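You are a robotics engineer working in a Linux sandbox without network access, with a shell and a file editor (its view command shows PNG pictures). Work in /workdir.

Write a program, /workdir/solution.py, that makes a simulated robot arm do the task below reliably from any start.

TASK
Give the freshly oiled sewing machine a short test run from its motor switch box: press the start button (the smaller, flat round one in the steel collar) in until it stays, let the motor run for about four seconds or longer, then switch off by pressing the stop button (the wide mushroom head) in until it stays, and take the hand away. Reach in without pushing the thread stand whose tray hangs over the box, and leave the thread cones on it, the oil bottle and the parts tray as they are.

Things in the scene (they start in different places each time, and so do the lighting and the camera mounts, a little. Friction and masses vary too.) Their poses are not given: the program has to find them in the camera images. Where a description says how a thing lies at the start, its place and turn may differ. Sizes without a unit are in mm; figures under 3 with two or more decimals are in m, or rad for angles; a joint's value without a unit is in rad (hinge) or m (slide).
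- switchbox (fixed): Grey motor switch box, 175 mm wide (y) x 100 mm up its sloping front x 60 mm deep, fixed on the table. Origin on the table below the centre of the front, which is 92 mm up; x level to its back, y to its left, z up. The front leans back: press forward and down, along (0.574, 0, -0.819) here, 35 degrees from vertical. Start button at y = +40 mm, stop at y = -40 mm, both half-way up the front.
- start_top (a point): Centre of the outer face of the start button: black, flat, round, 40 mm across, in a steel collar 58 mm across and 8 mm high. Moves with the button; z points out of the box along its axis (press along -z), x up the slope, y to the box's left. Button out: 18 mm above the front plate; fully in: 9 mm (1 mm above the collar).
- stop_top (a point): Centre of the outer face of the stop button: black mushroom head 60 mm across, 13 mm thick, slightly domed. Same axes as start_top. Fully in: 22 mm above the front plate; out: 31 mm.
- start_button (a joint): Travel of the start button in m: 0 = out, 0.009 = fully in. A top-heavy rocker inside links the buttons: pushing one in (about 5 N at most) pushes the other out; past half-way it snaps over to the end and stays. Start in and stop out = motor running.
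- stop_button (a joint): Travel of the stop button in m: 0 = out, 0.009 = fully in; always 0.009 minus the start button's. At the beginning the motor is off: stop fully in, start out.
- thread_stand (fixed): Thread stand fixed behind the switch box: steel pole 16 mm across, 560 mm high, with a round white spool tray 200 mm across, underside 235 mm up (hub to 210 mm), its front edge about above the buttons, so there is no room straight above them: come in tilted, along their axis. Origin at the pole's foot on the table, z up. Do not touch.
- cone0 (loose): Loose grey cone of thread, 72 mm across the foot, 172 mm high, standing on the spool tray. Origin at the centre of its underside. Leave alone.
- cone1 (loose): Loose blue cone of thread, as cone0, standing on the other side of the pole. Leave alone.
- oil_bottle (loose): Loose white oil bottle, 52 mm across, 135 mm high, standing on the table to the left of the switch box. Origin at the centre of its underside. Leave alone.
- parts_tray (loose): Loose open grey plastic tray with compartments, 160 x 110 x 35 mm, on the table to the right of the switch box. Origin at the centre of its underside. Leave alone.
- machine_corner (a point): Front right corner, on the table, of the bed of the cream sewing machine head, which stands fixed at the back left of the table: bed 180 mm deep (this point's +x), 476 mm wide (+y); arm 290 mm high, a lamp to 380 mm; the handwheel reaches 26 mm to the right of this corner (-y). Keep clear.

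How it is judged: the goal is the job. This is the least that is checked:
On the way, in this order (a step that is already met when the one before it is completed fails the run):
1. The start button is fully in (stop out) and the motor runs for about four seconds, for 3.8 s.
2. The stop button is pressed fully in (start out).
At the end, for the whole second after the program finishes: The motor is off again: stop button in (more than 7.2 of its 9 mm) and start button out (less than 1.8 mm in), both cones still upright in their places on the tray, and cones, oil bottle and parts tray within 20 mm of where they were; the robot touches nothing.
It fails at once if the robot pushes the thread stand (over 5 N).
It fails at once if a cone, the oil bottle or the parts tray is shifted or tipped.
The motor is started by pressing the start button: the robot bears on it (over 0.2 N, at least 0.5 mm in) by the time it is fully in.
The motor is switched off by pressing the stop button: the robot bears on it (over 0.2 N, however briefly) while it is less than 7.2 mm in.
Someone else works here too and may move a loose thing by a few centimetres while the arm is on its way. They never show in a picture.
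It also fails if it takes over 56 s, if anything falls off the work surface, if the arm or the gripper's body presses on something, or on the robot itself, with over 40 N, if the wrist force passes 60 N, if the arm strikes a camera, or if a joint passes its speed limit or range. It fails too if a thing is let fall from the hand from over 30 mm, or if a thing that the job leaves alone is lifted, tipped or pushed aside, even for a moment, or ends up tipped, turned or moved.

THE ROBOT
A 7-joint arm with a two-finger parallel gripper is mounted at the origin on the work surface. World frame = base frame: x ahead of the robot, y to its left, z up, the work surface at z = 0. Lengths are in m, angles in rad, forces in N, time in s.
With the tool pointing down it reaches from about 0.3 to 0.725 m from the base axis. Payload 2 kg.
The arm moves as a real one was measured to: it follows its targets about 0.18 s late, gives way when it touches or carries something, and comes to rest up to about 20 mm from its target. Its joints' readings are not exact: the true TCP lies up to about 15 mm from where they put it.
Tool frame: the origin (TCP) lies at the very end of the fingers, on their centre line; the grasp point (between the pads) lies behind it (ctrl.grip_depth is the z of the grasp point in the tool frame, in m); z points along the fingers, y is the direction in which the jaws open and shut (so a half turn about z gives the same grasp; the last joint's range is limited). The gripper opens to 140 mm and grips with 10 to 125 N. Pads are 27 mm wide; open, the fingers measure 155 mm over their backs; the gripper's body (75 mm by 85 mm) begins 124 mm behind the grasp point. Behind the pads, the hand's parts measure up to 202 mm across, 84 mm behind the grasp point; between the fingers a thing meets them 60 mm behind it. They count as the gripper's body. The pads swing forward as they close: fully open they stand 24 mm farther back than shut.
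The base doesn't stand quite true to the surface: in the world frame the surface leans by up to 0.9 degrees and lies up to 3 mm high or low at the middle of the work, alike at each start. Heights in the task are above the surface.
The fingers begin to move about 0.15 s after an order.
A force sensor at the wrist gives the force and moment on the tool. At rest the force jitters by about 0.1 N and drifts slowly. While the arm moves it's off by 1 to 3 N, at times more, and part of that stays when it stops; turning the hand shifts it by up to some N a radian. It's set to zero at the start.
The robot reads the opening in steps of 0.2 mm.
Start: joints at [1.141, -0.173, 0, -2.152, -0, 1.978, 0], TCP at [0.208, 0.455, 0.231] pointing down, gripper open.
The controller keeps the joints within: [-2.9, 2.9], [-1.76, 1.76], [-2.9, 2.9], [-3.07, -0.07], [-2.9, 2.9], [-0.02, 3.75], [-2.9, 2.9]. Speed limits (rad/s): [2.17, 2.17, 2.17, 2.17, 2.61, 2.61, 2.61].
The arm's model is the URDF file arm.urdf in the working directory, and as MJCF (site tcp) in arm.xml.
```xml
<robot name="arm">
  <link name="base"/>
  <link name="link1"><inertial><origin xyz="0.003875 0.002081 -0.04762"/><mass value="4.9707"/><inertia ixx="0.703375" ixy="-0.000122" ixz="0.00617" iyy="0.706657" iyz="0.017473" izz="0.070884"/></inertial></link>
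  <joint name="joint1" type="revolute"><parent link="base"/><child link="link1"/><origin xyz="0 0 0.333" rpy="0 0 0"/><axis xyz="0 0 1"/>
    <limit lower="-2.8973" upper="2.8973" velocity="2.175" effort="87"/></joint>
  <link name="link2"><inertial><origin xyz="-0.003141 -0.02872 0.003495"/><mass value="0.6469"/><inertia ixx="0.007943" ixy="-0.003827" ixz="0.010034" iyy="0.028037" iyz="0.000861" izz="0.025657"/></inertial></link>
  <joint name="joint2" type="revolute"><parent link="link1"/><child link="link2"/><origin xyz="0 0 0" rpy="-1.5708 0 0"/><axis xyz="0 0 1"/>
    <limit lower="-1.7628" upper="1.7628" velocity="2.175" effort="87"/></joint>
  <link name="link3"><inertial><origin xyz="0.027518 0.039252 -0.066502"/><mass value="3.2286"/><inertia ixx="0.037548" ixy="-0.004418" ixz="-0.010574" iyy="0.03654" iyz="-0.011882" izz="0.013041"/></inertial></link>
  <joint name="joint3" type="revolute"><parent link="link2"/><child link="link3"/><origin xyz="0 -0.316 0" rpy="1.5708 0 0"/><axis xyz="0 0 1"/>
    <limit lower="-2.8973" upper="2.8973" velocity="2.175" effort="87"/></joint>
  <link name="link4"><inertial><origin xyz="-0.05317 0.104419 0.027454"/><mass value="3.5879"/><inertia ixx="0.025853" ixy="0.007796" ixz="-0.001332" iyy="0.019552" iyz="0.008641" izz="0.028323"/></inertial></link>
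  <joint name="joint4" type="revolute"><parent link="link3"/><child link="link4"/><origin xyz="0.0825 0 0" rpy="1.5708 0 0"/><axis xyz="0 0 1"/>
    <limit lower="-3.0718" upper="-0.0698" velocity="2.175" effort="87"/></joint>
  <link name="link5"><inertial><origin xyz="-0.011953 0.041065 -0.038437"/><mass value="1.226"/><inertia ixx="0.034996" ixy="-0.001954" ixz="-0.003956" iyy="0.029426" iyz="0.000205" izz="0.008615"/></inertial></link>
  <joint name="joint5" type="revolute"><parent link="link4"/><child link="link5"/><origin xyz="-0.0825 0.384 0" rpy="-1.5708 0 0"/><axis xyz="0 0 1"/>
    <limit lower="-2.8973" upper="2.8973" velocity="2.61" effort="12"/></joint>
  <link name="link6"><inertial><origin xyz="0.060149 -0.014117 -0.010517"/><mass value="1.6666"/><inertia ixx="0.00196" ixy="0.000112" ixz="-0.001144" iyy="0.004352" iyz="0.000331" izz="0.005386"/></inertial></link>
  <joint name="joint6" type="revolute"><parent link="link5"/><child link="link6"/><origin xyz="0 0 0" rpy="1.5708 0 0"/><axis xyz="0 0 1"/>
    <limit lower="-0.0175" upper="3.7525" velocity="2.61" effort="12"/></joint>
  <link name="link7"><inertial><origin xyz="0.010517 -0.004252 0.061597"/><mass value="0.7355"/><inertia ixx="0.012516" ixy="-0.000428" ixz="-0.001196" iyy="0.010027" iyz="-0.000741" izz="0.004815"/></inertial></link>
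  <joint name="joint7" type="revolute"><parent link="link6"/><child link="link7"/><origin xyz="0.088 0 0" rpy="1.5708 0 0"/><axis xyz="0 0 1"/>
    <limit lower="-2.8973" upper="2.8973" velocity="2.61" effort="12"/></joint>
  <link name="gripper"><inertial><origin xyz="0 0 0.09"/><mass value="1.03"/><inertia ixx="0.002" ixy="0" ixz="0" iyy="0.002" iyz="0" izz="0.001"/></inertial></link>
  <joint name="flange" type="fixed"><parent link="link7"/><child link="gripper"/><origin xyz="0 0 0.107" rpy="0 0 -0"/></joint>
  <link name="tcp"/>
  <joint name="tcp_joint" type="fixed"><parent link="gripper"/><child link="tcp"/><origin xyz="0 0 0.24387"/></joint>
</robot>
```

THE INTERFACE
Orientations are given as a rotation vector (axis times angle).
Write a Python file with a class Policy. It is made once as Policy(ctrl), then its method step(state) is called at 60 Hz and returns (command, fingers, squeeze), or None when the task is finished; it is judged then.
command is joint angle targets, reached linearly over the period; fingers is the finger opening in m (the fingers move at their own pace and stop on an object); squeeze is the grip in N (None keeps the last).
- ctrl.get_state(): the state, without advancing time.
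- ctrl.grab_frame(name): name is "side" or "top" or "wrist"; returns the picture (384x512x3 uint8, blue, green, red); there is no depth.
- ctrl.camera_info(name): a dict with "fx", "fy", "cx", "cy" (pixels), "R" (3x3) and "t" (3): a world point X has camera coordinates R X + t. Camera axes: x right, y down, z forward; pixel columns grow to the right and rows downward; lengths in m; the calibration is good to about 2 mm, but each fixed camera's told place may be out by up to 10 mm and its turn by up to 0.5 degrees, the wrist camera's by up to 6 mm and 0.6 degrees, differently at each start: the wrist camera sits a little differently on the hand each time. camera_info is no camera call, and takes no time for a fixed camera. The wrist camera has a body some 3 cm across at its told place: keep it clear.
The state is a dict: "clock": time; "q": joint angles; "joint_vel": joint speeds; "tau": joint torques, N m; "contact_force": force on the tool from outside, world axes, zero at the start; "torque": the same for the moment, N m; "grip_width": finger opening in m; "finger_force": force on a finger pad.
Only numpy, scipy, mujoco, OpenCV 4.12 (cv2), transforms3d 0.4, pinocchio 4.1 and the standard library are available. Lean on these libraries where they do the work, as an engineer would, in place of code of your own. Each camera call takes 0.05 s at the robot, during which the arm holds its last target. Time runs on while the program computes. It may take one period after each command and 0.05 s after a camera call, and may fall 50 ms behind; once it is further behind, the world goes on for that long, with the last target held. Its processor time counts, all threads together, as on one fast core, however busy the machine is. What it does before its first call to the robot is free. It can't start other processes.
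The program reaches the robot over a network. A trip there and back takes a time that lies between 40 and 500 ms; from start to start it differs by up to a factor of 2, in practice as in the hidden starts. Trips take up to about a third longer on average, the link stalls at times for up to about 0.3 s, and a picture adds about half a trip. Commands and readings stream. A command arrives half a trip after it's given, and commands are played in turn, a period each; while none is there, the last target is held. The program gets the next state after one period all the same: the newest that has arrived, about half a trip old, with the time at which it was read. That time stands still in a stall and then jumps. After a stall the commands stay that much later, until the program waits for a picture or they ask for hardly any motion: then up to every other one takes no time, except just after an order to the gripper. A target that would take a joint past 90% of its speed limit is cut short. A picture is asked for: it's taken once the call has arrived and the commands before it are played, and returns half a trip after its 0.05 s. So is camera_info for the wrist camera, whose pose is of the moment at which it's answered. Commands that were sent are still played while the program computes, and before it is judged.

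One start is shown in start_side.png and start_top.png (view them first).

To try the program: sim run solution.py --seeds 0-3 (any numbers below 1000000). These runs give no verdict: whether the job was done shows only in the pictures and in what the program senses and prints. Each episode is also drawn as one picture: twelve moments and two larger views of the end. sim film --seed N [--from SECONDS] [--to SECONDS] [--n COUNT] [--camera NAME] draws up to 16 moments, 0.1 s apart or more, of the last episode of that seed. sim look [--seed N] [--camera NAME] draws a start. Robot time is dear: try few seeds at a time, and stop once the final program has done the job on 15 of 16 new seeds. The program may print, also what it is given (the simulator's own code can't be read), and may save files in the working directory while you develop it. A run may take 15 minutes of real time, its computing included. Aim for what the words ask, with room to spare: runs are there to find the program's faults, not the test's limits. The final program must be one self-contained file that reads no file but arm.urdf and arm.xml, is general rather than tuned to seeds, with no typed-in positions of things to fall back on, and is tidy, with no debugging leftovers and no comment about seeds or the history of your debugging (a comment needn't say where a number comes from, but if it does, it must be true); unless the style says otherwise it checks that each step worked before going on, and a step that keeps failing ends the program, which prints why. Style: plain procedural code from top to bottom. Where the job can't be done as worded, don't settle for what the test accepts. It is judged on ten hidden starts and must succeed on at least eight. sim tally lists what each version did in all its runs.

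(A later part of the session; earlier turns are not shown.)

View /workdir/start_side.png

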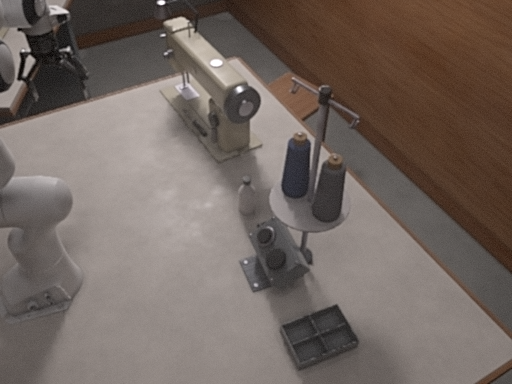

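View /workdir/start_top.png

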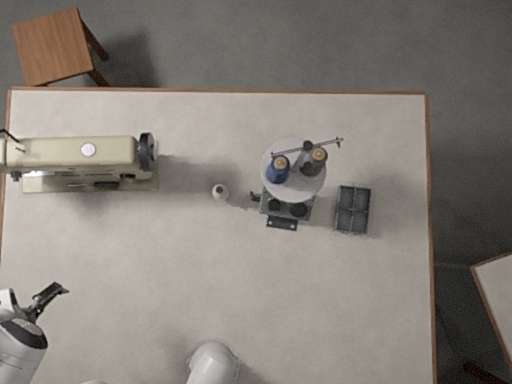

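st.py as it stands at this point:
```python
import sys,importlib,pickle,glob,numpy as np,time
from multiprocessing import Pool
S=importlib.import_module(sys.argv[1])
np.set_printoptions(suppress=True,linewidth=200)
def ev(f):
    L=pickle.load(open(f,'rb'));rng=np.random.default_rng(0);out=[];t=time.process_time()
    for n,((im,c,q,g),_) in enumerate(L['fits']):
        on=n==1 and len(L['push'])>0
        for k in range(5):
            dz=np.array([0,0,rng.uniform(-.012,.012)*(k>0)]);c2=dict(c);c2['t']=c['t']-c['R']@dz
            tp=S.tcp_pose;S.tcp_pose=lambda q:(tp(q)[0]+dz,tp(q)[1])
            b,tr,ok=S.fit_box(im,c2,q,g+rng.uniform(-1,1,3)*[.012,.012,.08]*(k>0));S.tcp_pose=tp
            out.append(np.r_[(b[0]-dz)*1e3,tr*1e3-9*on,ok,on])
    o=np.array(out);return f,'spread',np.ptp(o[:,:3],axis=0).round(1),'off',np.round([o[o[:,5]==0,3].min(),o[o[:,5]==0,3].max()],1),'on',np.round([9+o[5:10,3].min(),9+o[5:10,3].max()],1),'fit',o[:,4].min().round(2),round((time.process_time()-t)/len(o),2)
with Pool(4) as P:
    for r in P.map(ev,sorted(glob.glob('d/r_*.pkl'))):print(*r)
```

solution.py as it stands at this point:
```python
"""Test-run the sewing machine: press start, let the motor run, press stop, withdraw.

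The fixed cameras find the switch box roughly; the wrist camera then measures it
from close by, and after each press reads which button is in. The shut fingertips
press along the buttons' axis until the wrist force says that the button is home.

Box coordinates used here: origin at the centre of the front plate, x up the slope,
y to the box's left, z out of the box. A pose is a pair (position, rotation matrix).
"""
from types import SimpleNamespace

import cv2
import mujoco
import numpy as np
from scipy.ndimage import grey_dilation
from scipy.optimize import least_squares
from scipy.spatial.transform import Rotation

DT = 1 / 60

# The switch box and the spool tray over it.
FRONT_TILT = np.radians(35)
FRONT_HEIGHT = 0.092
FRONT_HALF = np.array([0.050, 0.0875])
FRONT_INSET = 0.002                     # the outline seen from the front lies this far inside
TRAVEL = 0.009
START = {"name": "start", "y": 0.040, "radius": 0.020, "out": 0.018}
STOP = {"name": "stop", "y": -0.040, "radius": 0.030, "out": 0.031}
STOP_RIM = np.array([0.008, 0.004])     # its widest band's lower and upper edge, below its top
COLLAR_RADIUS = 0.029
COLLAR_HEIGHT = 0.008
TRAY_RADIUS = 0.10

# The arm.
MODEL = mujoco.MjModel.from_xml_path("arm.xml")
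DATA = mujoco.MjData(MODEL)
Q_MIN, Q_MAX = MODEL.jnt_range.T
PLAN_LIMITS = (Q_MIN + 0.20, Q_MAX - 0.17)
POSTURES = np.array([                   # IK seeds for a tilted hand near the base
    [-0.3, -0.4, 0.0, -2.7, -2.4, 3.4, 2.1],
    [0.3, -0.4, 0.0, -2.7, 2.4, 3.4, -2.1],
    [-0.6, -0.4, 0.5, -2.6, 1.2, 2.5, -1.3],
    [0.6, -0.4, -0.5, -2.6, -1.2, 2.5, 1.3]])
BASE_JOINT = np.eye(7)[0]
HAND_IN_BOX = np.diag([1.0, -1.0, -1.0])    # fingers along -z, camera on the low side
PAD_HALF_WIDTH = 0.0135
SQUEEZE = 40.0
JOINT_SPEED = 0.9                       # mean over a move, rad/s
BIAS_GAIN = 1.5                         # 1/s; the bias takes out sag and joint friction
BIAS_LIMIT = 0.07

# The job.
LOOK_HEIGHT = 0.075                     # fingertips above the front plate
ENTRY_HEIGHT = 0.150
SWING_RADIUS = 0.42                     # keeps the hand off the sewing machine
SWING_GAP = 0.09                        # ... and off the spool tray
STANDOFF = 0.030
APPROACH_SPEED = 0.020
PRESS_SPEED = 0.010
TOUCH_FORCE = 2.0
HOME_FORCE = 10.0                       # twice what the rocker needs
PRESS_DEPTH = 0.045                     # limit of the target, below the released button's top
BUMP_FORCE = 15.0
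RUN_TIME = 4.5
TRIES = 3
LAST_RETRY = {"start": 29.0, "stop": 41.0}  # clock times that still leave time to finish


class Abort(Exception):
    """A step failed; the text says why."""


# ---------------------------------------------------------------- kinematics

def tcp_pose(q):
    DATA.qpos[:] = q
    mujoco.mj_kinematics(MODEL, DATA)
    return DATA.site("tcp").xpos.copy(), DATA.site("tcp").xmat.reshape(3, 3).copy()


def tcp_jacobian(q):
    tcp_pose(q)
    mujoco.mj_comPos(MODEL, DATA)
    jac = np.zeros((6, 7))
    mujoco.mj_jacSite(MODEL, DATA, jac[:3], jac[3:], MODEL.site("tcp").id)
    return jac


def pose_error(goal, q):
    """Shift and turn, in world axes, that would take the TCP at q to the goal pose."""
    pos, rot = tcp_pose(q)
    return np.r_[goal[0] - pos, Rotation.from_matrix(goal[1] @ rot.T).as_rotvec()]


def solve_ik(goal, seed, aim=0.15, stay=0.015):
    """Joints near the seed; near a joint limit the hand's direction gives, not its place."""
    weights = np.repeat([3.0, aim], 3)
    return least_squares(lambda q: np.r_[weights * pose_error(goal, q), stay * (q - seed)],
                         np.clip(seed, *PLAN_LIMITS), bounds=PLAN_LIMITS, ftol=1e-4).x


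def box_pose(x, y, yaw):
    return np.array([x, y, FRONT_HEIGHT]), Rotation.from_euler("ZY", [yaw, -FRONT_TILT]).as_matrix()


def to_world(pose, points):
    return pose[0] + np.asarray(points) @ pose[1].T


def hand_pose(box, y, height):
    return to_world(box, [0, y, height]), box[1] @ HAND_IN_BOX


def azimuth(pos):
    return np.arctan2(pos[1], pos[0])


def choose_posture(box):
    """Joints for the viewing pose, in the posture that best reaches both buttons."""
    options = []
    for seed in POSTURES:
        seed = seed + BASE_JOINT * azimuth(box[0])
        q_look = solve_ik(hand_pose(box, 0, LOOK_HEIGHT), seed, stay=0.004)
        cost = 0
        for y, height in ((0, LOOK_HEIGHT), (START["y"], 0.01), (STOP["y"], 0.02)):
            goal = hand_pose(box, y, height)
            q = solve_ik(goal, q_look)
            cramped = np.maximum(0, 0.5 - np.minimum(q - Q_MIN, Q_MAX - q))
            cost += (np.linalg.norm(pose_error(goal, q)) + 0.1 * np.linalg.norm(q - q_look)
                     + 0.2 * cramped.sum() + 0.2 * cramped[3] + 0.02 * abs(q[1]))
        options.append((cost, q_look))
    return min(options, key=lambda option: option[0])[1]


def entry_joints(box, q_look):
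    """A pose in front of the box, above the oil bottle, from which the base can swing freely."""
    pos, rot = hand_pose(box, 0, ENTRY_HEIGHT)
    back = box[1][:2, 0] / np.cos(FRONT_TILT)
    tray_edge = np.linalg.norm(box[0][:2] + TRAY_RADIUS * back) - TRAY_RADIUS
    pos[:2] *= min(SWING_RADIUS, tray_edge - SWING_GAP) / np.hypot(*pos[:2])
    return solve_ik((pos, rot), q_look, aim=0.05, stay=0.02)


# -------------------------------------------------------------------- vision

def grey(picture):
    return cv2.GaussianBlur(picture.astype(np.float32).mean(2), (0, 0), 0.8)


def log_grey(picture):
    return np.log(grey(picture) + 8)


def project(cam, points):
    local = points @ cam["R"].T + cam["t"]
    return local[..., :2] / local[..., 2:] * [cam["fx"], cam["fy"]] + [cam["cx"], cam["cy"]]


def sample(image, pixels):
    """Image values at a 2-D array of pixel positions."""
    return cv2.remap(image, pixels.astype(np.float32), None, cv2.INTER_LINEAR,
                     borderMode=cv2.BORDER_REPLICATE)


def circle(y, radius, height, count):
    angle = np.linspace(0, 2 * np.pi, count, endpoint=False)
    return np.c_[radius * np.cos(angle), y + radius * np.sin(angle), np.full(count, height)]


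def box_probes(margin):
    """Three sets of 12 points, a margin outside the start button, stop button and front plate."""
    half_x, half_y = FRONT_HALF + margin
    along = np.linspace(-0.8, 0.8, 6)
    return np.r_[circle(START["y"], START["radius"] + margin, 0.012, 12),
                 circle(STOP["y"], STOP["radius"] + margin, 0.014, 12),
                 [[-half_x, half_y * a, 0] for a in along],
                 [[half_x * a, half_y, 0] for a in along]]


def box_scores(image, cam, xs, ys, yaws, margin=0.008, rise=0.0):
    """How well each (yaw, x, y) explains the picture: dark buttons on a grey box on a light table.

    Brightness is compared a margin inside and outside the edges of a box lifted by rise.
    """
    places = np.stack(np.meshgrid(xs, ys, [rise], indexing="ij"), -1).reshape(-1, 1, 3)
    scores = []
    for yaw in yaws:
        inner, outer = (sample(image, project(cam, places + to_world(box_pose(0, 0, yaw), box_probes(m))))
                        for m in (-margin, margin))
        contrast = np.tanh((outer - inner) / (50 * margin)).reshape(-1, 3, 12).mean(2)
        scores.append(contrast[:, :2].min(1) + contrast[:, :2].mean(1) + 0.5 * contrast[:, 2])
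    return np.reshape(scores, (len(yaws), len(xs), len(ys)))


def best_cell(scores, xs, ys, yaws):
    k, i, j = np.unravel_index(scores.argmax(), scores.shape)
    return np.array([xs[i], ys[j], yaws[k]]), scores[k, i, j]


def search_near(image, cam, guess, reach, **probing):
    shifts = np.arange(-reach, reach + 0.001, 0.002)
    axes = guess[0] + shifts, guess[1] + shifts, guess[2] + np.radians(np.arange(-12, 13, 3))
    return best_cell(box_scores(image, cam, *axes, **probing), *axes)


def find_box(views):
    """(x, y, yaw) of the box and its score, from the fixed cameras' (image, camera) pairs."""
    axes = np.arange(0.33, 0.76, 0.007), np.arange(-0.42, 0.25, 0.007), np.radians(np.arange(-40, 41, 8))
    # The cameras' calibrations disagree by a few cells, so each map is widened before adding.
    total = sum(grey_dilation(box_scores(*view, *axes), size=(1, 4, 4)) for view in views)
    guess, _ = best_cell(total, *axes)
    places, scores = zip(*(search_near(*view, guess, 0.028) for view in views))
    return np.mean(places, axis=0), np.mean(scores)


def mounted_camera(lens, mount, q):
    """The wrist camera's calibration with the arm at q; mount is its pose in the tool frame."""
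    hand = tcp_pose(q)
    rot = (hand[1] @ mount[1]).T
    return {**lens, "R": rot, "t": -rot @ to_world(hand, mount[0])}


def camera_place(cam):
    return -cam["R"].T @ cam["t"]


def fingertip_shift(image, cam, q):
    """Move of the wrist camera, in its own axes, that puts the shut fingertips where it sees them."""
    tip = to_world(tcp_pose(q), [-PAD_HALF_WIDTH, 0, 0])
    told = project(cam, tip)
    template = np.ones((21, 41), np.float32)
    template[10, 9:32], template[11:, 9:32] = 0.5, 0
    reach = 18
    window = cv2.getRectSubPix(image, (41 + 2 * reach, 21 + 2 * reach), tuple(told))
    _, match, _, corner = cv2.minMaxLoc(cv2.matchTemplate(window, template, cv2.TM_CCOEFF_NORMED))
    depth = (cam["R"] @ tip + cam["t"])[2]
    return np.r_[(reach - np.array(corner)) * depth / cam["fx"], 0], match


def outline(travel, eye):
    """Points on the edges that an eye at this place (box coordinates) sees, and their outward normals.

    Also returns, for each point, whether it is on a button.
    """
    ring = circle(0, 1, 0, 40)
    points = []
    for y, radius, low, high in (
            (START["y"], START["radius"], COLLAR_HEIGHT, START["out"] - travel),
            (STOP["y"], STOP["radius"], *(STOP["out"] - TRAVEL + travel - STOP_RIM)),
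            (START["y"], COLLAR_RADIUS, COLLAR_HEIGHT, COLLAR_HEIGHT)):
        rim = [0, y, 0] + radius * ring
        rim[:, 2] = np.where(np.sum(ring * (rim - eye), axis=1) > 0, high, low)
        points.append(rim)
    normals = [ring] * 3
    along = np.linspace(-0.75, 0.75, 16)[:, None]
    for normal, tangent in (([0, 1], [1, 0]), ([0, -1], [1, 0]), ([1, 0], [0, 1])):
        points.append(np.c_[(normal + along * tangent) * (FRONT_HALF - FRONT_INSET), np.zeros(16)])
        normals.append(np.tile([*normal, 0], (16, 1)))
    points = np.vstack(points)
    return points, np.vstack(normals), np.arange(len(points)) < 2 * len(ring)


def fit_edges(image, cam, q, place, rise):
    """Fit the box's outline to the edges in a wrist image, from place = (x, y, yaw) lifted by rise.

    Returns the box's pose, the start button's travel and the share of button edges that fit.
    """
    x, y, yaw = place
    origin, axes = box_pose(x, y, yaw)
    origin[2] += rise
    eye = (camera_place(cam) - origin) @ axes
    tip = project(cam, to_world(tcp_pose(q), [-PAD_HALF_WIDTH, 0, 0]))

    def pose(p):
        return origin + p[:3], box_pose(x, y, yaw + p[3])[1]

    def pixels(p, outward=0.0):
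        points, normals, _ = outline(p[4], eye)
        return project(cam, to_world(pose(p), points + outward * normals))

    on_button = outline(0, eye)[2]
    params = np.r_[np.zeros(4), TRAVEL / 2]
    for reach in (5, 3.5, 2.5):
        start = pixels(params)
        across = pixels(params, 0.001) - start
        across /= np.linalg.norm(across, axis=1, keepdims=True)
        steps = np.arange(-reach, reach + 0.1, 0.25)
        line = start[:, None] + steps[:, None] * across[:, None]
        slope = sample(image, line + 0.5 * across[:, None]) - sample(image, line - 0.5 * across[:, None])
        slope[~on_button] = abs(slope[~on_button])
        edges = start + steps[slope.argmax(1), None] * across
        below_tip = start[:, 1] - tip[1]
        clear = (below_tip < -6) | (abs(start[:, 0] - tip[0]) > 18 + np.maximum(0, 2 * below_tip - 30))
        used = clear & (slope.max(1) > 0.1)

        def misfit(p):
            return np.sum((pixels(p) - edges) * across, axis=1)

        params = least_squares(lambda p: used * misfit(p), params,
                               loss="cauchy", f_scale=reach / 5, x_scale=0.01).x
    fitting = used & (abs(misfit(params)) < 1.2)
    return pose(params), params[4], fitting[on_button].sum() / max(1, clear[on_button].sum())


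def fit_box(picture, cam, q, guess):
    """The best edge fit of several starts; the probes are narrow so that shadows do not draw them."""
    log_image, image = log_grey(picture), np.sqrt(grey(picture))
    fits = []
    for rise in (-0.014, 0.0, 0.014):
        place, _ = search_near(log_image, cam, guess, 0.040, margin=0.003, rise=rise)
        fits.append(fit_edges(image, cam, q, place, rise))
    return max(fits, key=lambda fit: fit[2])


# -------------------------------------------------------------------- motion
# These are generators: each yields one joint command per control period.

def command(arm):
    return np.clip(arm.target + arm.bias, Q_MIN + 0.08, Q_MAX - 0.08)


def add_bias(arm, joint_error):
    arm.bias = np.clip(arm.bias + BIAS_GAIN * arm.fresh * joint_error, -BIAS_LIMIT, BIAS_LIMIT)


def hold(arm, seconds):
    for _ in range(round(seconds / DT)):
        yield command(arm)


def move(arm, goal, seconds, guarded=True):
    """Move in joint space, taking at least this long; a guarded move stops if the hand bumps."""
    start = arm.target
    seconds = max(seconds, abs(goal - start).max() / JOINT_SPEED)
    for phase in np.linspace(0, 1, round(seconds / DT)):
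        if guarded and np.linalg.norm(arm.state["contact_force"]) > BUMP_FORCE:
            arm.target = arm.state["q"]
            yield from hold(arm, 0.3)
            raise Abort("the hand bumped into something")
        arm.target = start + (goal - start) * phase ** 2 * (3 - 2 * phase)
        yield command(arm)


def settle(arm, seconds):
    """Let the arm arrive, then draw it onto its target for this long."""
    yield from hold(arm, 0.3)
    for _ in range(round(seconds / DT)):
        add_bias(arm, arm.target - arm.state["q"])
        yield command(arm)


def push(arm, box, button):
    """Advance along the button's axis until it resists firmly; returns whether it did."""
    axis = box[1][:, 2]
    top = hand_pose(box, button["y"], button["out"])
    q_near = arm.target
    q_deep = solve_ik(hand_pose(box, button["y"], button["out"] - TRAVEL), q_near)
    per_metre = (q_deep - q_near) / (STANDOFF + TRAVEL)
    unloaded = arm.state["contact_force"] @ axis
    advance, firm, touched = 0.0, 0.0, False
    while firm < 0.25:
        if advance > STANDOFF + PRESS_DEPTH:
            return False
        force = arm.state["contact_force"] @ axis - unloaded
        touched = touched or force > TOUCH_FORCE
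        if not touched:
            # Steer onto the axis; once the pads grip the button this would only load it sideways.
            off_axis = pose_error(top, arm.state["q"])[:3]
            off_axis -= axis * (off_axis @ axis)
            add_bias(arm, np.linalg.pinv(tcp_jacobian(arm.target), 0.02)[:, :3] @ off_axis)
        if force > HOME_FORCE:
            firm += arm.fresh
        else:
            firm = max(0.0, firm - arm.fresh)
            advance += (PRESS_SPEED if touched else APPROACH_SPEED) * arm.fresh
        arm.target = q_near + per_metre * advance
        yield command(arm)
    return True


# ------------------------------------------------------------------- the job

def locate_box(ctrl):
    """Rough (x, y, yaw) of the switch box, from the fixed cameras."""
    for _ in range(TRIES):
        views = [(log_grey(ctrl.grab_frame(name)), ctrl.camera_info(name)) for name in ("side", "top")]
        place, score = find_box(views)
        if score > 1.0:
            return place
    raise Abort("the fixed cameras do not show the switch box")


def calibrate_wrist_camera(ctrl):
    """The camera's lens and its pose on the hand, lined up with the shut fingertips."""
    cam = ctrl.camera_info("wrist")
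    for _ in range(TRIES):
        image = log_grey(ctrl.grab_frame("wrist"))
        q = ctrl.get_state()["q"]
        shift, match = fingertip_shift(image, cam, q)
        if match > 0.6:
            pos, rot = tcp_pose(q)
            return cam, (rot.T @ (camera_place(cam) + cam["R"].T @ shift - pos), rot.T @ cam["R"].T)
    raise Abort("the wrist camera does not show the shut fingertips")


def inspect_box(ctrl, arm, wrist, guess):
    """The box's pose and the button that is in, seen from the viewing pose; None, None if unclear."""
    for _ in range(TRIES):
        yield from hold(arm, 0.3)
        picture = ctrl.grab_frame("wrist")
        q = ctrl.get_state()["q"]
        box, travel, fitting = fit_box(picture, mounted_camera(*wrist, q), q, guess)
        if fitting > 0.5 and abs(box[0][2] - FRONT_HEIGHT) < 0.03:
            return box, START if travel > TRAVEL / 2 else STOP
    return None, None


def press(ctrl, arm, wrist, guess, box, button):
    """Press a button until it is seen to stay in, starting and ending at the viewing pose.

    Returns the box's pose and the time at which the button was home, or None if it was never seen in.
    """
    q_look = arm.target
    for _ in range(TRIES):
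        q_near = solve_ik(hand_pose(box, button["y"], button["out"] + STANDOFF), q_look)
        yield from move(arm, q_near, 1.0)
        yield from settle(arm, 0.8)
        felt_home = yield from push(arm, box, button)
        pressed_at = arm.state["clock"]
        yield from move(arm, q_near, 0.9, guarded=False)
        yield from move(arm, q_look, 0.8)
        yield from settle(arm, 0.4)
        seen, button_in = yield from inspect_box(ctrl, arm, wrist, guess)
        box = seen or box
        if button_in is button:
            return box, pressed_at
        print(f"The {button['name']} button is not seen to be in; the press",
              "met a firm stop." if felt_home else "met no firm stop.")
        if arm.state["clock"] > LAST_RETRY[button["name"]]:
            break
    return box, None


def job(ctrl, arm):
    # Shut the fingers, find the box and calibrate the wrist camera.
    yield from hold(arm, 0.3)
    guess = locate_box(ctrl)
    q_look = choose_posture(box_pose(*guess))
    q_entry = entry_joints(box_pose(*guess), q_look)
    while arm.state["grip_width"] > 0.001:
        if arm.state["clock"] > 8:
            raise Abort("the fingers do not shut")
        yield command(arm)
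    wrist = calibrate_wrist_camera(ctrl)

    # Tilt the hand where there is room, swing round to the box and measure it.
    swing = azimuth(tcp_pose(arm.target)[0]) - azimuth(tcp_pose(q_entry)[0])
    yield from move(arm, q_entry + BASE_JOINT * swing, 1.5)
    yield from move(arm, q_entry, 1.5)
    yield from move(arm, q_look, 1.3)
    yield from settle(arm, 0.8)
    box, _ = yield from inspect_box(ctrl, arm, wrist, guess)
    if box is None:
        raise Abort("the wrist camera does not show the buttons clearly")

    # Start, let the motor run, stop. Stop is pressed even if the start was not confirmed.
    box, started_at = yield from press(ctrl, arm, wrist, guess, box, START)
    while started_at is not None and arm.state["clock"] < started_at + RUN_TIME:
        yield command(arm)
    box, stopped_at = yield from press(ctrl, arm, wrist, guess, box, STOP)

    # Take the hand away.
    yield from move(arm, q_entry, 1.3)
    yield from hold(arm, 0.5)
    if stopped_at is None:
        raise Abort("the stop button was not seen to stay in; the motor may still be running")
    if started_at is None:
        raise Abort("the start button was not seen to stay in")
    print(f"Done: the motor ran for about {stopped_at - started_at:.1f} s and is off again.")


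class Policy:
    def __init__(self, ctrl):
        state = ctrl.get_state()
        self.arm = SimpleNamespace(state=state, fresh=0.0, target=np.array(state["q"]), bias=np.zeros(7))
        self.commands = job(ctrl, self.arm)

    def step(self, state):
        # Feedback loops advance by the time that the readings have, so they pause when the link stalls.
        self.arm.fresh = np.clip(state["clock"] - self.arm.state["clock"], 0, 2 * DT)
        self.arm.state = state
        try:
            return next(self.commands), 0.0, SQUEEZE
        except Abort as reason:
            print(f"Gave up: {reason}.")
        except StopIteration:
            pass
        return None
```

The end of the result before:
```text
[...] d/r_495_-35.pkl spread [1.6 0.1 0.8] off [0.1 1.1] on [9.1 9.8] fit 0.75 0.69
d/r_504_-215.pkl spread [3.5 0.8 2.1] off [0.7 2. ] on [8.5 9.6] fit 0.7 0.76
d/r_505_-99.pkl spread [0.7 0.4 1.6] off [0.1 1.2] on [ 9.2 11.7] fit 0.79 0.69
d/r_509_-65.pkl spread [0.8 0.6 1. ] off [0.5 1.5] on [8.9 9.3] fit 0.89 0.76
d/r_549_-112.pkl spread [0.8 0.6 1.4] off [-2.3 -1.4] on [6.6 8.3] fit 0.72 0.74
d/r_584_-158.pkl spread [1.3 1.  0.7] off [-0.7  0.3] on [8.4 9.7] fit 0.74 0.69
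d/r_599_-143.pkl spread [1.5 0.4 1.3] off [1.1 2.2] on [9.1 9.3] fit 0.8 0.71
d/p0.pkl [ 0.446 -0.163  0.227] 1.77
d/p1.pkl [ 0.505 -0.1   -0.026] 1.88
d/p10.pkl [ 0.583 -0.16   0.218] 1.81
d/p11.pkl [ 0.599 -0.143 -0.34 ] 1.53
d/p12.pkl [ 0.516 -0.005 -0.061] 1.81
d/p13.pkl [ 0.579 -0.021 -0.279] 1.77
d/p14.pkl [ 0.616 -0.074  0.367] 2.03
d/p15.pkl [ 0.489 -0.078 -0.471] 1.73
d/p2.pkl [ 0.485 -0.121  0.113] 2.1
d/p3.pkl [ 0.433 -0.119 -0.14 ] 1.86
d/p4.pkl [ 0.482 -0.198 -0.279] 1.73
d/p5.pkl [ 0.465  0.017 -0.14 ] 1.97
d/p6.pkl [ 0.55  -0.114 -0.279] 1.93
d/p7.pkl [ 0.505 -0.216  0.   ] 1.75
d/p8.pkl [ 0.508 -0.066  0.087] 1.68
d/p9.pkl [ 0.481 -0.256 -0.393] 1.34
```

```bash
cd /workdir; python - <<'E'
s=open('solution.py').read()
def rep(a,b):
    global s
    assert s.count(a)==1,a
    s=s.replace(a,b)
rep("for reach in (5, 3.5, 2.5):","for reach in (6, 5, 4, 2.5, 2.5):")
rep("fitting[on_button].sum() / max(1, clear[on_button].sum())","fitting.sum() / max(1, clear.sum())")
rep("the share of button edges that fit","the share of the outline that fits")
rep('loss="cauchy", f_scale=reach / 5, x_scale=0.01).x','loss="cauchy", f_scale=reach / 5, x_scale=0.01, ftol=1e-3).x')
open('solution.py','w').write(s)
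E
export OMP_NUM_THREADS=1; sed -i 's/range(5)/range(8)/; s/5:10/8:16/g' st.py; python st.py solution
```

```text
d/r_432_-117.pkl spread [2.2 0.3 1.2] off [1.2 2. ] on [9.3 9.9] fit 0.64 0.55
d/r_446_-161.pkl spread [2.2 1.  1.1] off [0.8 2.8] on [8.5 9. ] fit 0.61 0.55
d/r_465_17.pkl spread [2.6 0.6 1.1] off [-0.3  0.6] on [8.  8.6] fit 0.7 0.54
d/r_482_-121.pkl spread [2.  0.6 0.9] off [-0.2  0.7] on [7.3 7.7] fit 0.79 0.56
d/r_482_-197.pkl spread [1.6 0.4 1.2] off [0.3 0.9] on [7.1 7.9] fit 0.67 0.54
d/r_482_-254.pkl spread [1.4 1.  0.3] off [1.3 2.2] on [ 9.7 10. ] fit 0.66 0.58
d/r_495_-35.pkl spread [0.4 0.2 0.4] off [0.2 0.9] on [9.3 9.6] fit 0.69 0.56
d/r_504_-215.pkl spread [3.3 0.8 2. ] off [1.1 2. ] on [8.5 9.8] fit 0.65 0.55
d/r_505_-99.pkl spread [0.8 0.4 0.8] off [0.1 0.8] on [9.5 9.8] fit 0.72 0.53
d/r_509_-65.pkl spread [0.5 0.4 0.7] off [0.5 1.4] on [8.8 9.2] fit 0.76 0.52
d/r_549_-112.pkl spread [0.3 0.4 0.8] off [-2.4 -1.4] on [7.3 7.9] fit 0.81 0.52
d/r_584_-158.pkl spread [1.  0.8 0.8] off [-0.2  0.5] on [9.2 9.7] fit 0.74 0.49
d/r_599_-143.pkl spread [0.7 0.4 0.8] off [1.4 2.3] on [8.9 9.2] fit 0.81 0.4
```

```bash
cd /workdir; for s in 104 200-207; do sim run solution.py --seeds $s | grep -v -e drawn -e printed:; done
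```

```text
seed 104: ran (30.19 s, 1.92 s of it while the program computed)
  peaks (forces smoothed over 0.04 s; joint_speed as a share of its limit): {'wrist_N': 16.57, 'joint_speed': 0.56}
    Done: the motor ran for about 9.8 s and is off again.
1 run
seed 200: ran (30.67 s, 1.82 s of it while the program computed)
  peaks (forces smoothed over 0.04 s; joint_speed as a share of its limit): {'wrist_N': 12.41, 'joint_speed': 0.57}
    Done: the motor ran for about 9.9 s and is off again.
seed 201: ran (28.94 s, 1.77 s of it while the program computed)
  peaks (forces smoothed over 0.04 s; joint_speed as a share of its limit): {'wrist_N': 12.1, 'joint_speed': 0.63}
    Done: the motor ran for about 9.8 s and is off again.
seed 202: ran (28.86 s, 1.27 s of it while the program computed)
  peaks (forces smoothed over 0.04 s; joint_speed as a share of its limit): {'wrist_N': 13.96, 'joint_speed': 0.62}
    Done: the motor ran for about 9.2 s and is off again.
seed 203: ran (28.72 s, 1.38 s of it while the program computed)
  peaks (forces smoothed over 0.04 s; joint_speed as a share of its limit): {'wrist_N': 14.67, 'joint_speed': 0.66}
    Done: the motor ran for about 9.5 s and is off again.
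seed 204: ran (30.07 s, 1.76 s of it while the program computed)
  peaks (forces smoothed over 0.04 s; joint_speed as a share of its limit): {'wrist_N': 12.66, 'joint_speed': 0.52}
    Done: the motor ran for about 9.7 s and is off again.
seed 205: ran (29.52 s, 1.77 s of it while the program computed)
  peaks (forces smoothed over 0.04 s; joint_speed as a share of its limit): {'wrist_N': 13.55, 'joint_speed': 0.63}
    Done: the motor ran for about 9.6 s and is off again.
seed 206: ran (29.92 s, 1.93 s of it while the program computed)
  peaks (forces smoothed over 0.04 s; joint_speed as a share of its limit): {'wrist_N': 13.41, 'joint_speed': 0.63}
    Done: the motor ran for about 9.7 s and is off again.
seed 207: ran (28.81 s, 1.6 s of it while the program computed)
  peaks (forces smoothed over 0.04 s; joint_speed as a share of its limit): {'wrist_N': 13.04, 'joint_speed': 0.62}
    Done: the motor ran for about 9.7 s and is off again.
8 run
```

```bash
cd /workdir; sim run solution.py --seeds 208-215 | grep -v -e drawn -e printed:; sim tally; python -c "
import cv2,glob,numpy as np
I=[]
for s in range(200,216):
    im=cv2.imread(glob.glob(f'pics/film_*_{s}.png')[0]);I.append(np.hstack([im[10:190,70:250],im[460:640,970:1150],cv2.resize(im[740:1040,130:480],(210,180))]))
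I+=[I[0]*0]*2
cv2.imwrite('m.png',np.vstack([np.hstack(I[i:i+3]) for i in range(0,18,3)]))"; sed -n '125,$p' solution.py
```

View /workdir/m.png

```text
seed 208: ran (31.28 s, 1.98 s of it while the program computed)
  peaks (forces smoothed over 0.04 s; joint_speed as a share of its limit): {'wrist_N': 14.11, 'joint_speed': 0.59}
    Done: the motor ran for about 9.8 s and is off again.
seed 209: ran (30.04 s, 2.48 s of it while the program computed)
  peaks (forces smoothed over 0.04 s; joint_speed as a share of its limit): {'wrist_N': 13.24, 'joint_speed': 0.62}
    Done: the motor ran for about 9.5 s and is off again.
seed 210: ran (31.2 s, 2.2 s of it while the program computed)
  peaks (forces smoothed over 0.04 s; joint_speed as a share of its limit): {'wrist_N': 15.58, 'joint_speed': 0.63}
    Done: the motor ran for about 9.6 s and is off again.
seed 211: ran (29.83 s, 2.02 s of it while the program computed)
  peaks (forces smoothed over 0.04 s; joint_speed as a share of its limit): {'wrist_N': 14.11, 'joint_speed': 0.63}
    Done: the motor ran for about 9.7 s and is off again.
seed 212: ran (29.11 s, 1.51 s of it while the program computed)
  peaks (forces smoothed over 0.04 s; joint_speed as a share of its limit): {'wrist_N': 12.56, 'joint_speed': 0.63}
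    Done: the motor ran for about 10.2 s and is off again.
seed 213: ran (30.44 s, 1.35 s of it while the program computed)
  peaks (forces smoothed over 0.04 s; joint_speed as a share of its limit): {'wrist_N': 13.88, 'joint_speed': 0.61}
    Done: the motor ran for about 9.9 s and is off again.
seed 214: ran (30.1 s, 1.62 s of it while the program computed)
  peaks (forces smoothed over 0.04 s; joint_speed as a share of its limit): {'wrist_N': 13.95, 'joint_speed': 0.65}
    Done: the motor ran for about 10.2 s and is off again.
seed 215: ran (31.24 s, 1.84 s of it while the program computed)
  peaks (forces smoothed over 0.04 s; joint_speed as a share of its limit): {'wrist_N': 12.87, 'joint_speed': 0.63}
    Done: the motor ran for about 10.3 s and is off again.
8 run
version 1, probe.py: 4 runs, on seeds 0-3; peak wrist force 0 N, highest fall 0 mm, largest shift of a thing to be left alone 0 mm
version 2, probe.py: 12 runs, on seeds 4-15; peak wrist force 0 N, highest fall 0 mm, largest shift of a thing to be left alone 0 mm
version 3, t1.py: 3 runs, on seeds 0-2; peak wrist force 3 N, highest fall 0 mm, largest shift of a thing to be left alone 0 mm
version 4, dbg.py: 4 runs, on seeds 0-3; peak wrist force 23 N, highest fall 0 mm, largest shift of a thing to be left alone 0 mm
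version 5, dbg.py: 9 runs, on seeds 4-11,104; peak wrist force 14 N, highest fall 0 mm, largest shift of a thing to be left alone 0 mm
version 6, solution.py: 8 runs, on seeds 100-107; peak wrist force 14 N, highest fall 0 mm, largest shift of a thing to be left alone 0 mm
version 7, solution.py as it stands: 17 runs, on seeds 104,200-215; peak wrist force 17 N, highest fall 0 mm, largest shift of a thing to be left alone 0 mm
        for y, height in ((0, LOOK_HEIGHT), (START["y"], 0.01), (STOP["y"], 0.02)):
            goal = hand_pose(box, y, height)
            q = solve_ik(goal, q_look)
            cramped = np.maximum(0, 0.5 - np.minimum(q - Q_MIN, Q_MAX - q))
            cost += (np.linalg.norm(pose_error(goal, q)) + 0.1 * np.linalg.norm(q - q_look)
                     + 0.2 * cramped.sum() + 0.2 * cramped[3] + 0.02 * abs(q[1]))
        options.append((cost, q_look))
    return min(options, key=lambda option: option[0])[1]


def entry_joints(box, q_look):
    """A pose in front of the box, above the oil bottle, from which the base can swing freely."""
    pos, rot = hand_pose(box, 0, ENTRY_HEIGHT)
    back = box[1][:2, 0] / np.cos(FRONT_TILT)
    tray_edge = np.linalg.norm(box[0][:2] + TRAY_RADIUS * back) - TRAY_RADIUS
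    pos[:2] *= min(SWING_RADIUS, tray_edge - SWING_GAP) / np.hypot(*pos[:2])
    return solve_ik((pos, rot), q_look, aim=0.05, stay=0.02)


# -------------------------------------------------------------------- vision

def grey(picture):
    return cv2.GaussianBlur(picture.astype(np.float32).mean(2), (0, 0), 0.8)


def log_grey(picture):
    return np.log(grey(picture) + 8)


def project(cam, points):
    local = points @ cam["R"].T + cam["t"]
    return local[..., :2] / local[..., 2:] * [cam["fx"], cam["fy"]] + [cam["cx"], cam["cy"]]


def sample(image, pixels):
    """Image values at a 2-D array of pixel positions."""
    return cv2.remap(image, pixels.astype(np.float32), None, cv2.INTER_LINEAR,
                     borderMode=cv2.BORDER_REPLICATE)


def circle(y, radius, height, count):
    angle = np.linspace(0, 2 * np.pi, count, endpoint=False)
    return np.c_[radius * np.cos(angle), y + radius * np.sin(angle), np.full(count, height)]


def box_probes(margin):
    """Three sets of 12 points, a margin outside the start button, stop button and front plate."""
    half_x, half_y = FRONT_HALF + margin
    along = np.linspace(-0.8, 0.8, 6)
    return np.r_[circle(START["y"], START["radius"] + margin, 0.012, 12),
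                 circle(STOP["y"], STOP["radius"] + margin, 0.014, 12),
                 [[-half_x, half_y * a, 0] for a in along],
                 [[half_x * a, half_y, 0] for a in along]]


def box_scores(image, cam, xs, ys, yaws, margin=0.008, rise=0.0):
    """How well each (yaw, x, y) explains the picture: dark buttons on a grey box on a light table.

    Brightness is compared a margin inside and outside the edges of a box lifted by rise.
    """
    places = np.stack(np.meshgrid(xs, ys, [rise], indexing="ij"), -1).reshape(-1, 1, 3)
    scores = []
    for yaw in yaws:
        inner, outer = (sample(image, project(cam, places + to_world(box_pose(0, 0, yaw), box_probes(m))))
                        for m in (-margin, margin))
        contrast = np.tanh((outer - inner) / (50 * margin)).reshape(-1, 3, 12).mean(2)
        scores.append(contrast[:, :2].min(1) + contrast[:, :2].mean(1) + 0.5 * contrast[:, 2])
    return np.reshape(scores, (len(yaws), len(xs), len(ys)))


def best_cell(scores, xs, ys, yaws):
    k, i, j = np.unravel_index(scores.argmax(), scores.shape)
    return np.array([xs[i], ys[j], yaws[k]]), scores[k, i, j]


def search_near(image, cam, guess, reach, **probing):
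    shifts = np.arange(-reach, reach + 0.001, 0.002)
    axes = guess[0] + shifts, guess[1] + shifts, guess[2] + np.radians(np.arange(-12, 13, 3))
    return best_cell(box_scores(image, cam, *axes, **probing), *axes)


def find_box(views):
    """(x, y, yaw) of the box and its score, from the fixed cameras' (image, camera) pairs."""
    axes = np.arange(0.33, 0.76, 0.007), np.arange(-0.42, 0.25, 0.007), np.radians(np.arange(-40, 41, 8))
    # The cameras' calibrations disagree by a few cells, so each map is widened before adding.
    total = sum(grey_dilation(box_scores(*view, *axes), size=(1, 4, 4)) for view in views)
    guess, _ = best_cell(total, *axes)
    places, scores = zip(*(search_near(*view, guess, 0.028) for view in views))
    return np.mean(places, axis=0), np.mean(scores)


def mounted_camera(lens, mount, q):
    """The wrist camera's calibration with the arm at q; mount is its pose in the tool frame."""
    hand = tcp_pose(q)
    rot = (hand[1] @ mount[1]).T
    return {**lens, "R": rot, "t": -rot @ to_world(hand, mount[0])}


def camera_place(cam):
    return -cam["R"].T @ cam["t"]


def fingertip_shift(image, cam, q):
    """Move of the wrist camera, in its own axes, that puts the shut fingertips where it sees them."""
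    tip = to_world(tcp_pose(q), [-PAD_HALF_WIDTH, 0, 0])
    told = project(cam, tip)
    template = np.ones((21, 41), np.float32)
    template[10, 9:32], template[11:, 9:32] = 0.5, 0
    reach = 18
    window = cv2.getRectSubPix(image, (41 + 2 * reach, 21 + 2 * reach), tuple(told))
    _, match, _, corner = cv2.minMaxLoc(cv2.matchTemplate(window, template, cv2.TM_CCOEFF_NORMED))
    depth = (cam["R"] @ tip + cam["t"])[2]
    return np.r_[(reach - np.array(corner)) * depth / cam["fx"], 0], match


def outline(travel, eye):
    """Points on the edges that an eye at this place (box coordinates) sees, and their outward normals.

    Also returns, for each point, whether it is on a button.
    """
    ring = circle(0, 1, 0, 40)
    points = []
    for y, radius, low, high in (
            (START["y"], START["radius"], COLLAR_HEIGHT, START["out"] - travel),
            (STOP["y"], STOP["radius"], *(STOP["out"] - TRAVEL + travel - STOP_RIM)),
            (START["y"], COLLAR_RADIUS, COLLAR_HEIGHT, COLLAR_HEIGHT)):
        rim = [0, y, 0] + radius * ring
        rim[:, 2] = np.where(np.sum(ring * (rim - eye), axis=1) > 0, high, low)
        points.append(rim)
    normals = [ring] * 3
    along = np.linspace(-0.75, 0.75, 16)[:, None]
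    for normal, tangent in (([0, 1], [1, 0]), ([0, -1], [1, 0]), ([1, 0], [0, 1])):
        points.append(np.c_[(normal + along * tangent) * (FRONT_HALF - FRONT_INSET), np.zeros(16)])
        normals.append(np.tile([*normal, 0], (16, 1)))
    points = np.vstack(points)
    return points, np.vstack(normals), np.arange(len(points)) < 2 * len(ring)


def fit_edges(image, cam, q, place, rise):
    """Fit the box's outline to the edges in a wrist image, from place = (x, y, yaw) lifted by rise.

    Returns the box's pose, the start button's travel and the share of the outline that fits.
    """
    x, y, yaw = place
    origin, axes = box_pose(x, y, yaw)
    origin[2] += rise
    eye = (camera_place(cam) - origin) @ axes
    tip = project(cam, to_world(tcp_pose(q), [-PAD_HALF_WIDTH, 0, 0]))

    def pose(p):
        return origin + p[:3], box_pose(x, y, yaw + p[3])[1]

    def pixels(p, outward=0.0):
        points, normals, _ = outline(p[4], eye)
        return project(cam, to_world(pose(p), points + outward * normals))

    on_button = outline(0, eye)[2]
    params = np.r_[np.zeros(4), TRAVEL / 2]
    for reach in (6, 5, 4, 2.5, 2.5):
        start = pixels(params)
        across = pixels(params, 0.001) - start
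        across /= np.linalg.norm(across, axis=1, keepdims=True)
        steps = np.arange(-reach, reach + 0.1, 0.25)
        line = start[:, None] + steps[:, None] * across[:, None]
        slope = sample(image, line + 0.5 * across[:, None]) - sample(image, line - 0.5 * across[:, None])
        slope[~on_button] = abs(slope[~on_button])
        edges = start + steps[slope.argmax(1), None] * across
        below_tip = start[:, 1] - tip[1]
        clear = (below_tip < -6) | (abs(start[:, 0] - tip[0]) > 18 + np.maximum(0, 2 * below_tip - 30))
        used = clear & (slope.max(1) > 0.1)

        def misfit(p):
            return np.sum((pixels(p) - edges) * across, axis=1)

        params = least_squares(lambda p: used * misfit(p), params,
                               loss="cauchy", f_scale=reach / 5, x_scale=0.01, ftol=1e-3).x
    fitting = used & (abs(misfit(params)) < 1.2)
    return pose(params), params[4], fitting.sum() / max(1, clear.sum())


def fit_box(picture, cam, q, guess):
    """The best edge fit of several starts; the probes are narrow so that shadows do not draw them."""
    log_image, image = log_grey(picture), np.sqrt(grey(picture))
    fits = []
    for rise in (-0.014, 0.0, 0.014):
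        place, _ = search_near(log_image, cam, guess, 0.040, margin=0.003, rise=rise)
        fits.append(fit_edges(image, cam, q, place, rise))
    return max(fits, key=lambda fit: fit[2])


# -------------------------------------------------------------------- motion
# These are generators: each yields one joint command per control period.

def command(arm):
    return np.clip(arm.target + arm.bias, Q_MIN + 0.08, Q_MAX - 0.08)


def add_bias(arm, joint_error):
    arm.bias = np.clip(arm.bias + BIAS_GAIN * arm.fresh * joint_error, -BIAS_LIMIT, BIAS_LIMIT)


def hold(arm, seconds):
    for _ in range(round(seconds / DT)):
        yield command(arm)


def move(arm, goal, seconds, guarded=True):
    """Move in joint space, taking at least this long; a guarded move stops if the hand bumps."""
    start = arm.target
    seconds = max(seconds, abs(goal - start).max() / JOINT_SPEED)
    for phase in np.linspace(0, 1, round(seconds / DT)):
        if guarded and np.linalg.norm(arm.state["contact_force"]) > BUMP_FORCE:
            arm.target = arm.state["q"]
            yield from hold(arm, 0.3)
            raise Abort("the hand bumped into something")
        arm.target = start + (goal - start) * phase ** 2 * (3 - 2 * phase)
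        yield command(arm)


def settle(arm, seconds):
    """Let the arm arrive, then draw it onto its target for this long."""
    yield from hold(arm, 0.3)
    for _ in range(round(seconds / DT)):
        add_bias(arm, arm.target - arm.state["q"])
        yield command(arm)


def push(arm, box, button):
    """Advance along the button's axis until it resists firmly; returns whether it did."""
    axis = box[1][:, 2]
    top = hand_pose(box, button["y"], button["out"])
    q_near = arm.target
    q_deep = solve_ik(hand_pose(box, button["y"], button["out"] - TRAVEL), q_near)
    per_metre = (q_deep - q_near) / (STANDOFF + TRAVEL)
    unloaded = arm.state["contact_force"] @ axis
    advance, firm, touched = 0.0, 0.0, False
    while firm < 0.25:
        if advance > STANDOFF + PRESS_DEPTH:
            return False
        force = arm.state["contact_force"] @ axis - unloaded
        touched = touched or force > TOUCH_FORCE
        if not touched:
            # Steer onto the axis; once the pads grip the button this would only load it sideways.
            off_axis = pose_error(top, arm.state["q"])[:3]
            off_axis -= axis * (off_axis @ axis)
            add_bias(arm, np.linalg.pinv(tcp_jacobian(arm.target), 0.02)[:, :3] @ off_axis)
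        if force > HOME_FORCE:
            firm += arm.fresh
        else:
            firm = max(0.0, firm - arm.fresh)
            advance += (PRESS_SPEED if touched else APPROACH_SPEED) * arm.fresh
        arm.target = q_near + per_metre * advance
        yield command(arm)
    return True


# ------------------------------------------------------------------- the job

def locate_box(ctrl):
    """Rough (x, y, yaw) of the switch box, from the fixed cameras."""
    for _ in range(TRIES):
        views = [(log_grey(ctrl.grab_frame(name)), ctrl.camera_info(name)) for name in ("side", "top")]
        place, score = find_box(views)
        if score > 1.0:
            return place
    raise Abort("the fixed cameras do not show the switch box")


def calibrate_wrist_camera(ctrl):
    """The camera's lens and its pose on the hand, lined up with the shut fingertips."""
    cam = ctrl.camera_info("wrist")
    for _ in range(TRIES):
        image = log_grey(ctrl.grab_frame("wrist"))
        q = ctrl.get_state()["q"]
        shift, match = fingertip_shift(image, cam, q)
        if match > 0.6:
            pos, rot = tcp_pose(q)
            return cam, (rot.T @ (camera_place(cam) + cam["R"].T @ shift - pos), rot.T @ cam["R"].T)
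    raise Abort("the wrist camera does not show the shut fingertips")


def inspect_box(ctrl, arm, wrist, guess):
    """The box's pose and the button that is in, seen from the viewing pose; None, None if unclear."""
    for _ in range(TRIES):
        yield from hold(arm, 0.3)
        picture = ctrl.grab_frame("wrist")
        q = ctrl.get_state()["q"]
        box, travel, fitting = fit_box(picture, mounted_camera(*wrist, q), q, guess)
        if fitting > 0.5 and abs(box[0][2] - FRONT_HEIGHT) < 0.03:
            return box, START if travel > TRAVEL / 2 else STOP
    return None, None


def press(ctrl, arm, wrist, guess, box, button):
    """Press a button until it is seen to stay in, starting and ending at the viewing pose.

    Returns the box's pose and the time at which the button was home, or None if it was never seen in.
    """
    q_look = arm.target
    for _ in range(TRIES):
        q_near = solve_ik(hand_pose(box, button["y"], button["out"] + STANDOFF), q_look)
        yield from move(arm, q_near, 1.0)
        yield from settle(arm, 0.8)
        felt_home = yield from push(arm, box, button)
        pressed_at = arm.state["clock"]
        yield from move(arm, q_near, 0.9, guarded=False)
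        yield from move(arm, q_look, 0.8)
        yield from settle(arm, 0.4)
        seen, button_in = yield from inspect_box(ctrl, arm, wrist, guess)
        box = seen or box
        if button_in is button:
            return box, pressed_at
        print(f"The {button['name']} button is not seen to be in; the press",
              "met a firm stop." if felt_home else "met no firm stop.")
        if arm.state["clock"] > LAST_RETRY[button["name"]]:
            break
    return box, None


def job(ctrl, arm):
    # Shut the fingers, find the box and calibrate the wrist camera.
    yield from hold(arm, 0.3)
    guess = locate_box(ctrl)
    q_look = choose_posture(box_pose(*guess))
    q_entry = entry_joints(box_pose(*guess), q_look)
    while arm.state["grip_width"] > 0.001:
        if arm.state["clock"] > 8:
            raise Abort("the fingers do not shut")
        yield command(arm)
    wrist = calibrate_wrist_camera(ctrl)

    # Tilt the hand where there is room, swing round to the box and measure it.
    swing = azimuth(tcp_pose(arm.target)[0]) - azimuth(tcp_pose(q_entry)[0])
    yield from move(arm, q_entry + BASE_JOINT * swing, 1.5)
    yield from move(arm, q_entry, 1.5)
    yield from move(arm, q_look, 1.3)
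    yield from settle(arm, 0.8)
    box, _ = yield from inspect_box(ctrl, arm, wrist, guess)
    if box is None:
        raise Abort("the wrist camera does not show the buttons clearly")

    # Start, let the motor run, stop. Stop is pressed even if the start was not confirmed.
    box, started_at = yield from press(ctrl, arm, wrist, guess, box, START)
    while started_at is not None and arm.state["clock"] < started_at + RUN_TIME:
        yield command(arm)
    box, stopped_at = yield from press(ctrl, arm, wrist, guess, box, STOP)

    # Take the hand away.
    yield from move(arm, q_entry, 1.3)
    yield from hold(arm, 0.5)
    if stopped_at is None:
        raise Abort("the stop button was not seen to stay in; the motor may still be running")
    if started_at is None:
        raise Abort("the start button was not seen to stay in")
    print(f"Done: the motor ran for about {stopped_at - started_at:.1f} s and is off again.")


class Policy:
    def __init__(self, ctrl):
        state = ctrl.get_state()
        self.arm = SimpleNamespace(state=state, fresh=0.0, target=np.array(state["q"]), bias=np.zeros(7))
        self.commands = job(ctrl, self.arm)

    def step(self, state):
        # Feedback loops advance by the time that the readings have, so they pause when the link stalls.
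        self.arm.fresh = np.clip(state["clock"] - self.arm.state["clock"], 0, 2 * DT)
        self.arm.state = state
        try:
            return next(self.commands), 0.0, SQUEEZE
        except Abort as reason:
            print(f"Gave up: {reason}.")
        except StopIteration:
            pass
        return None
```

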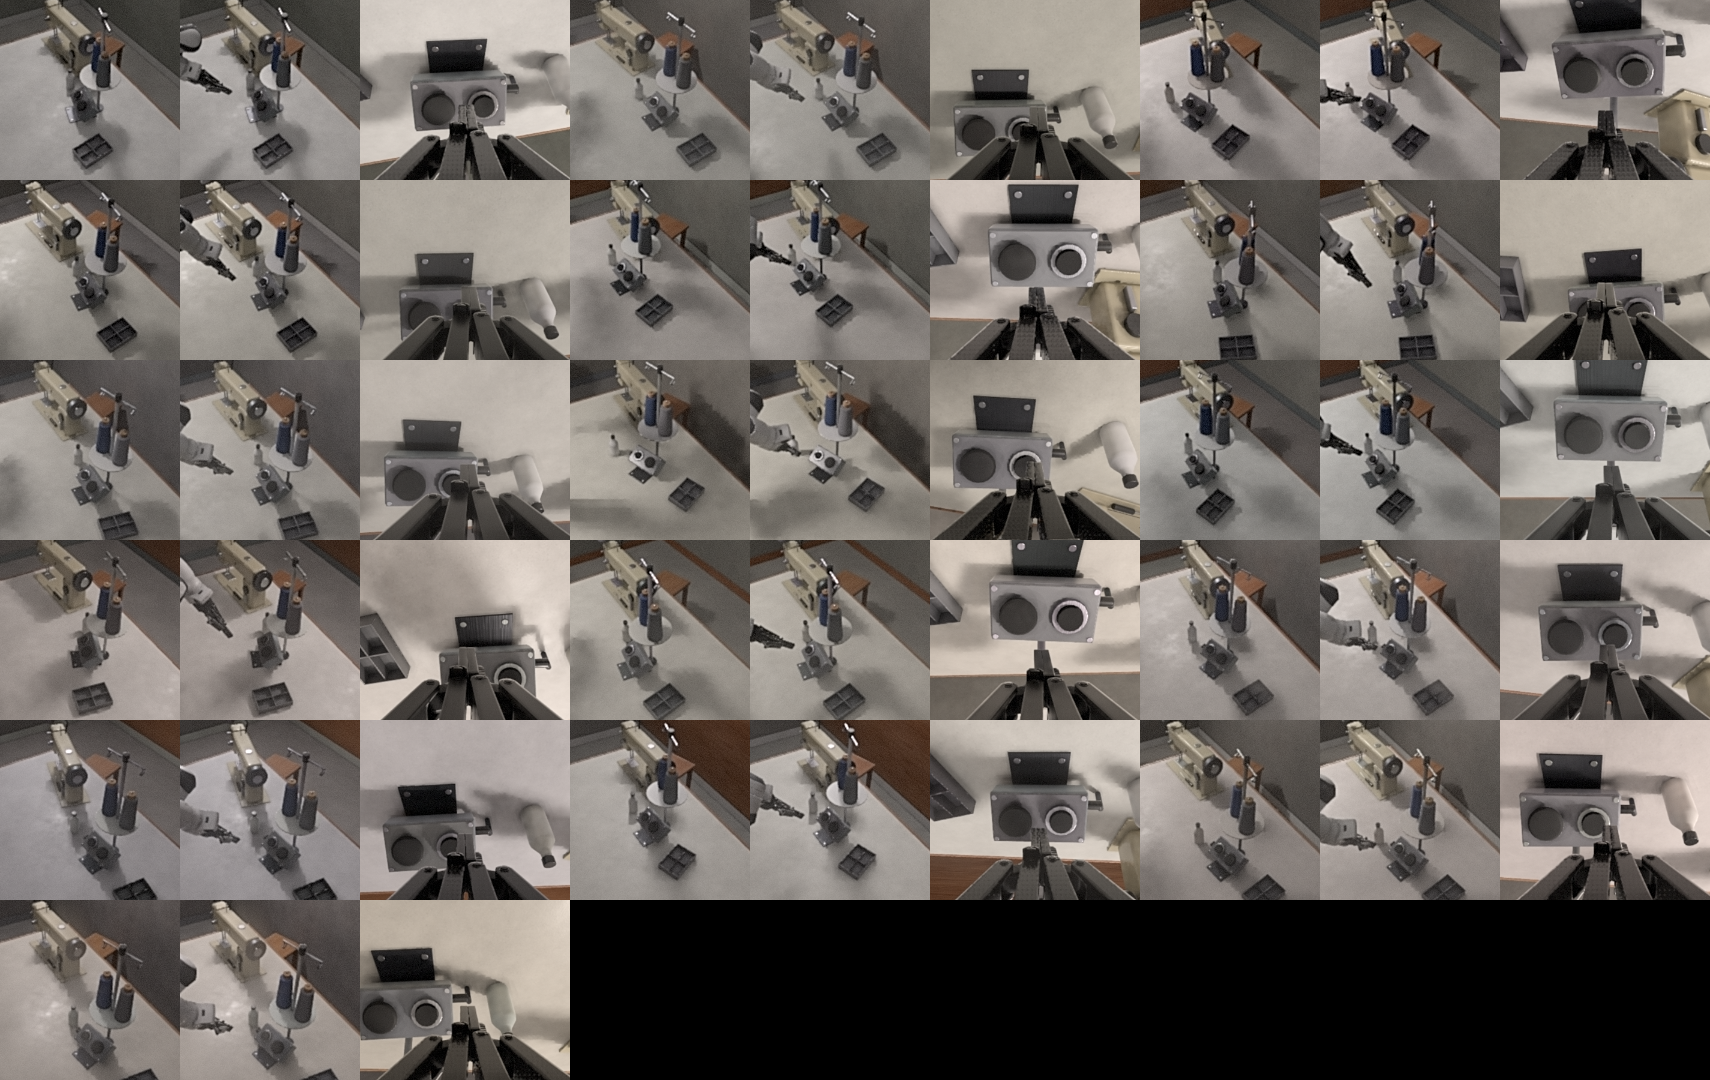

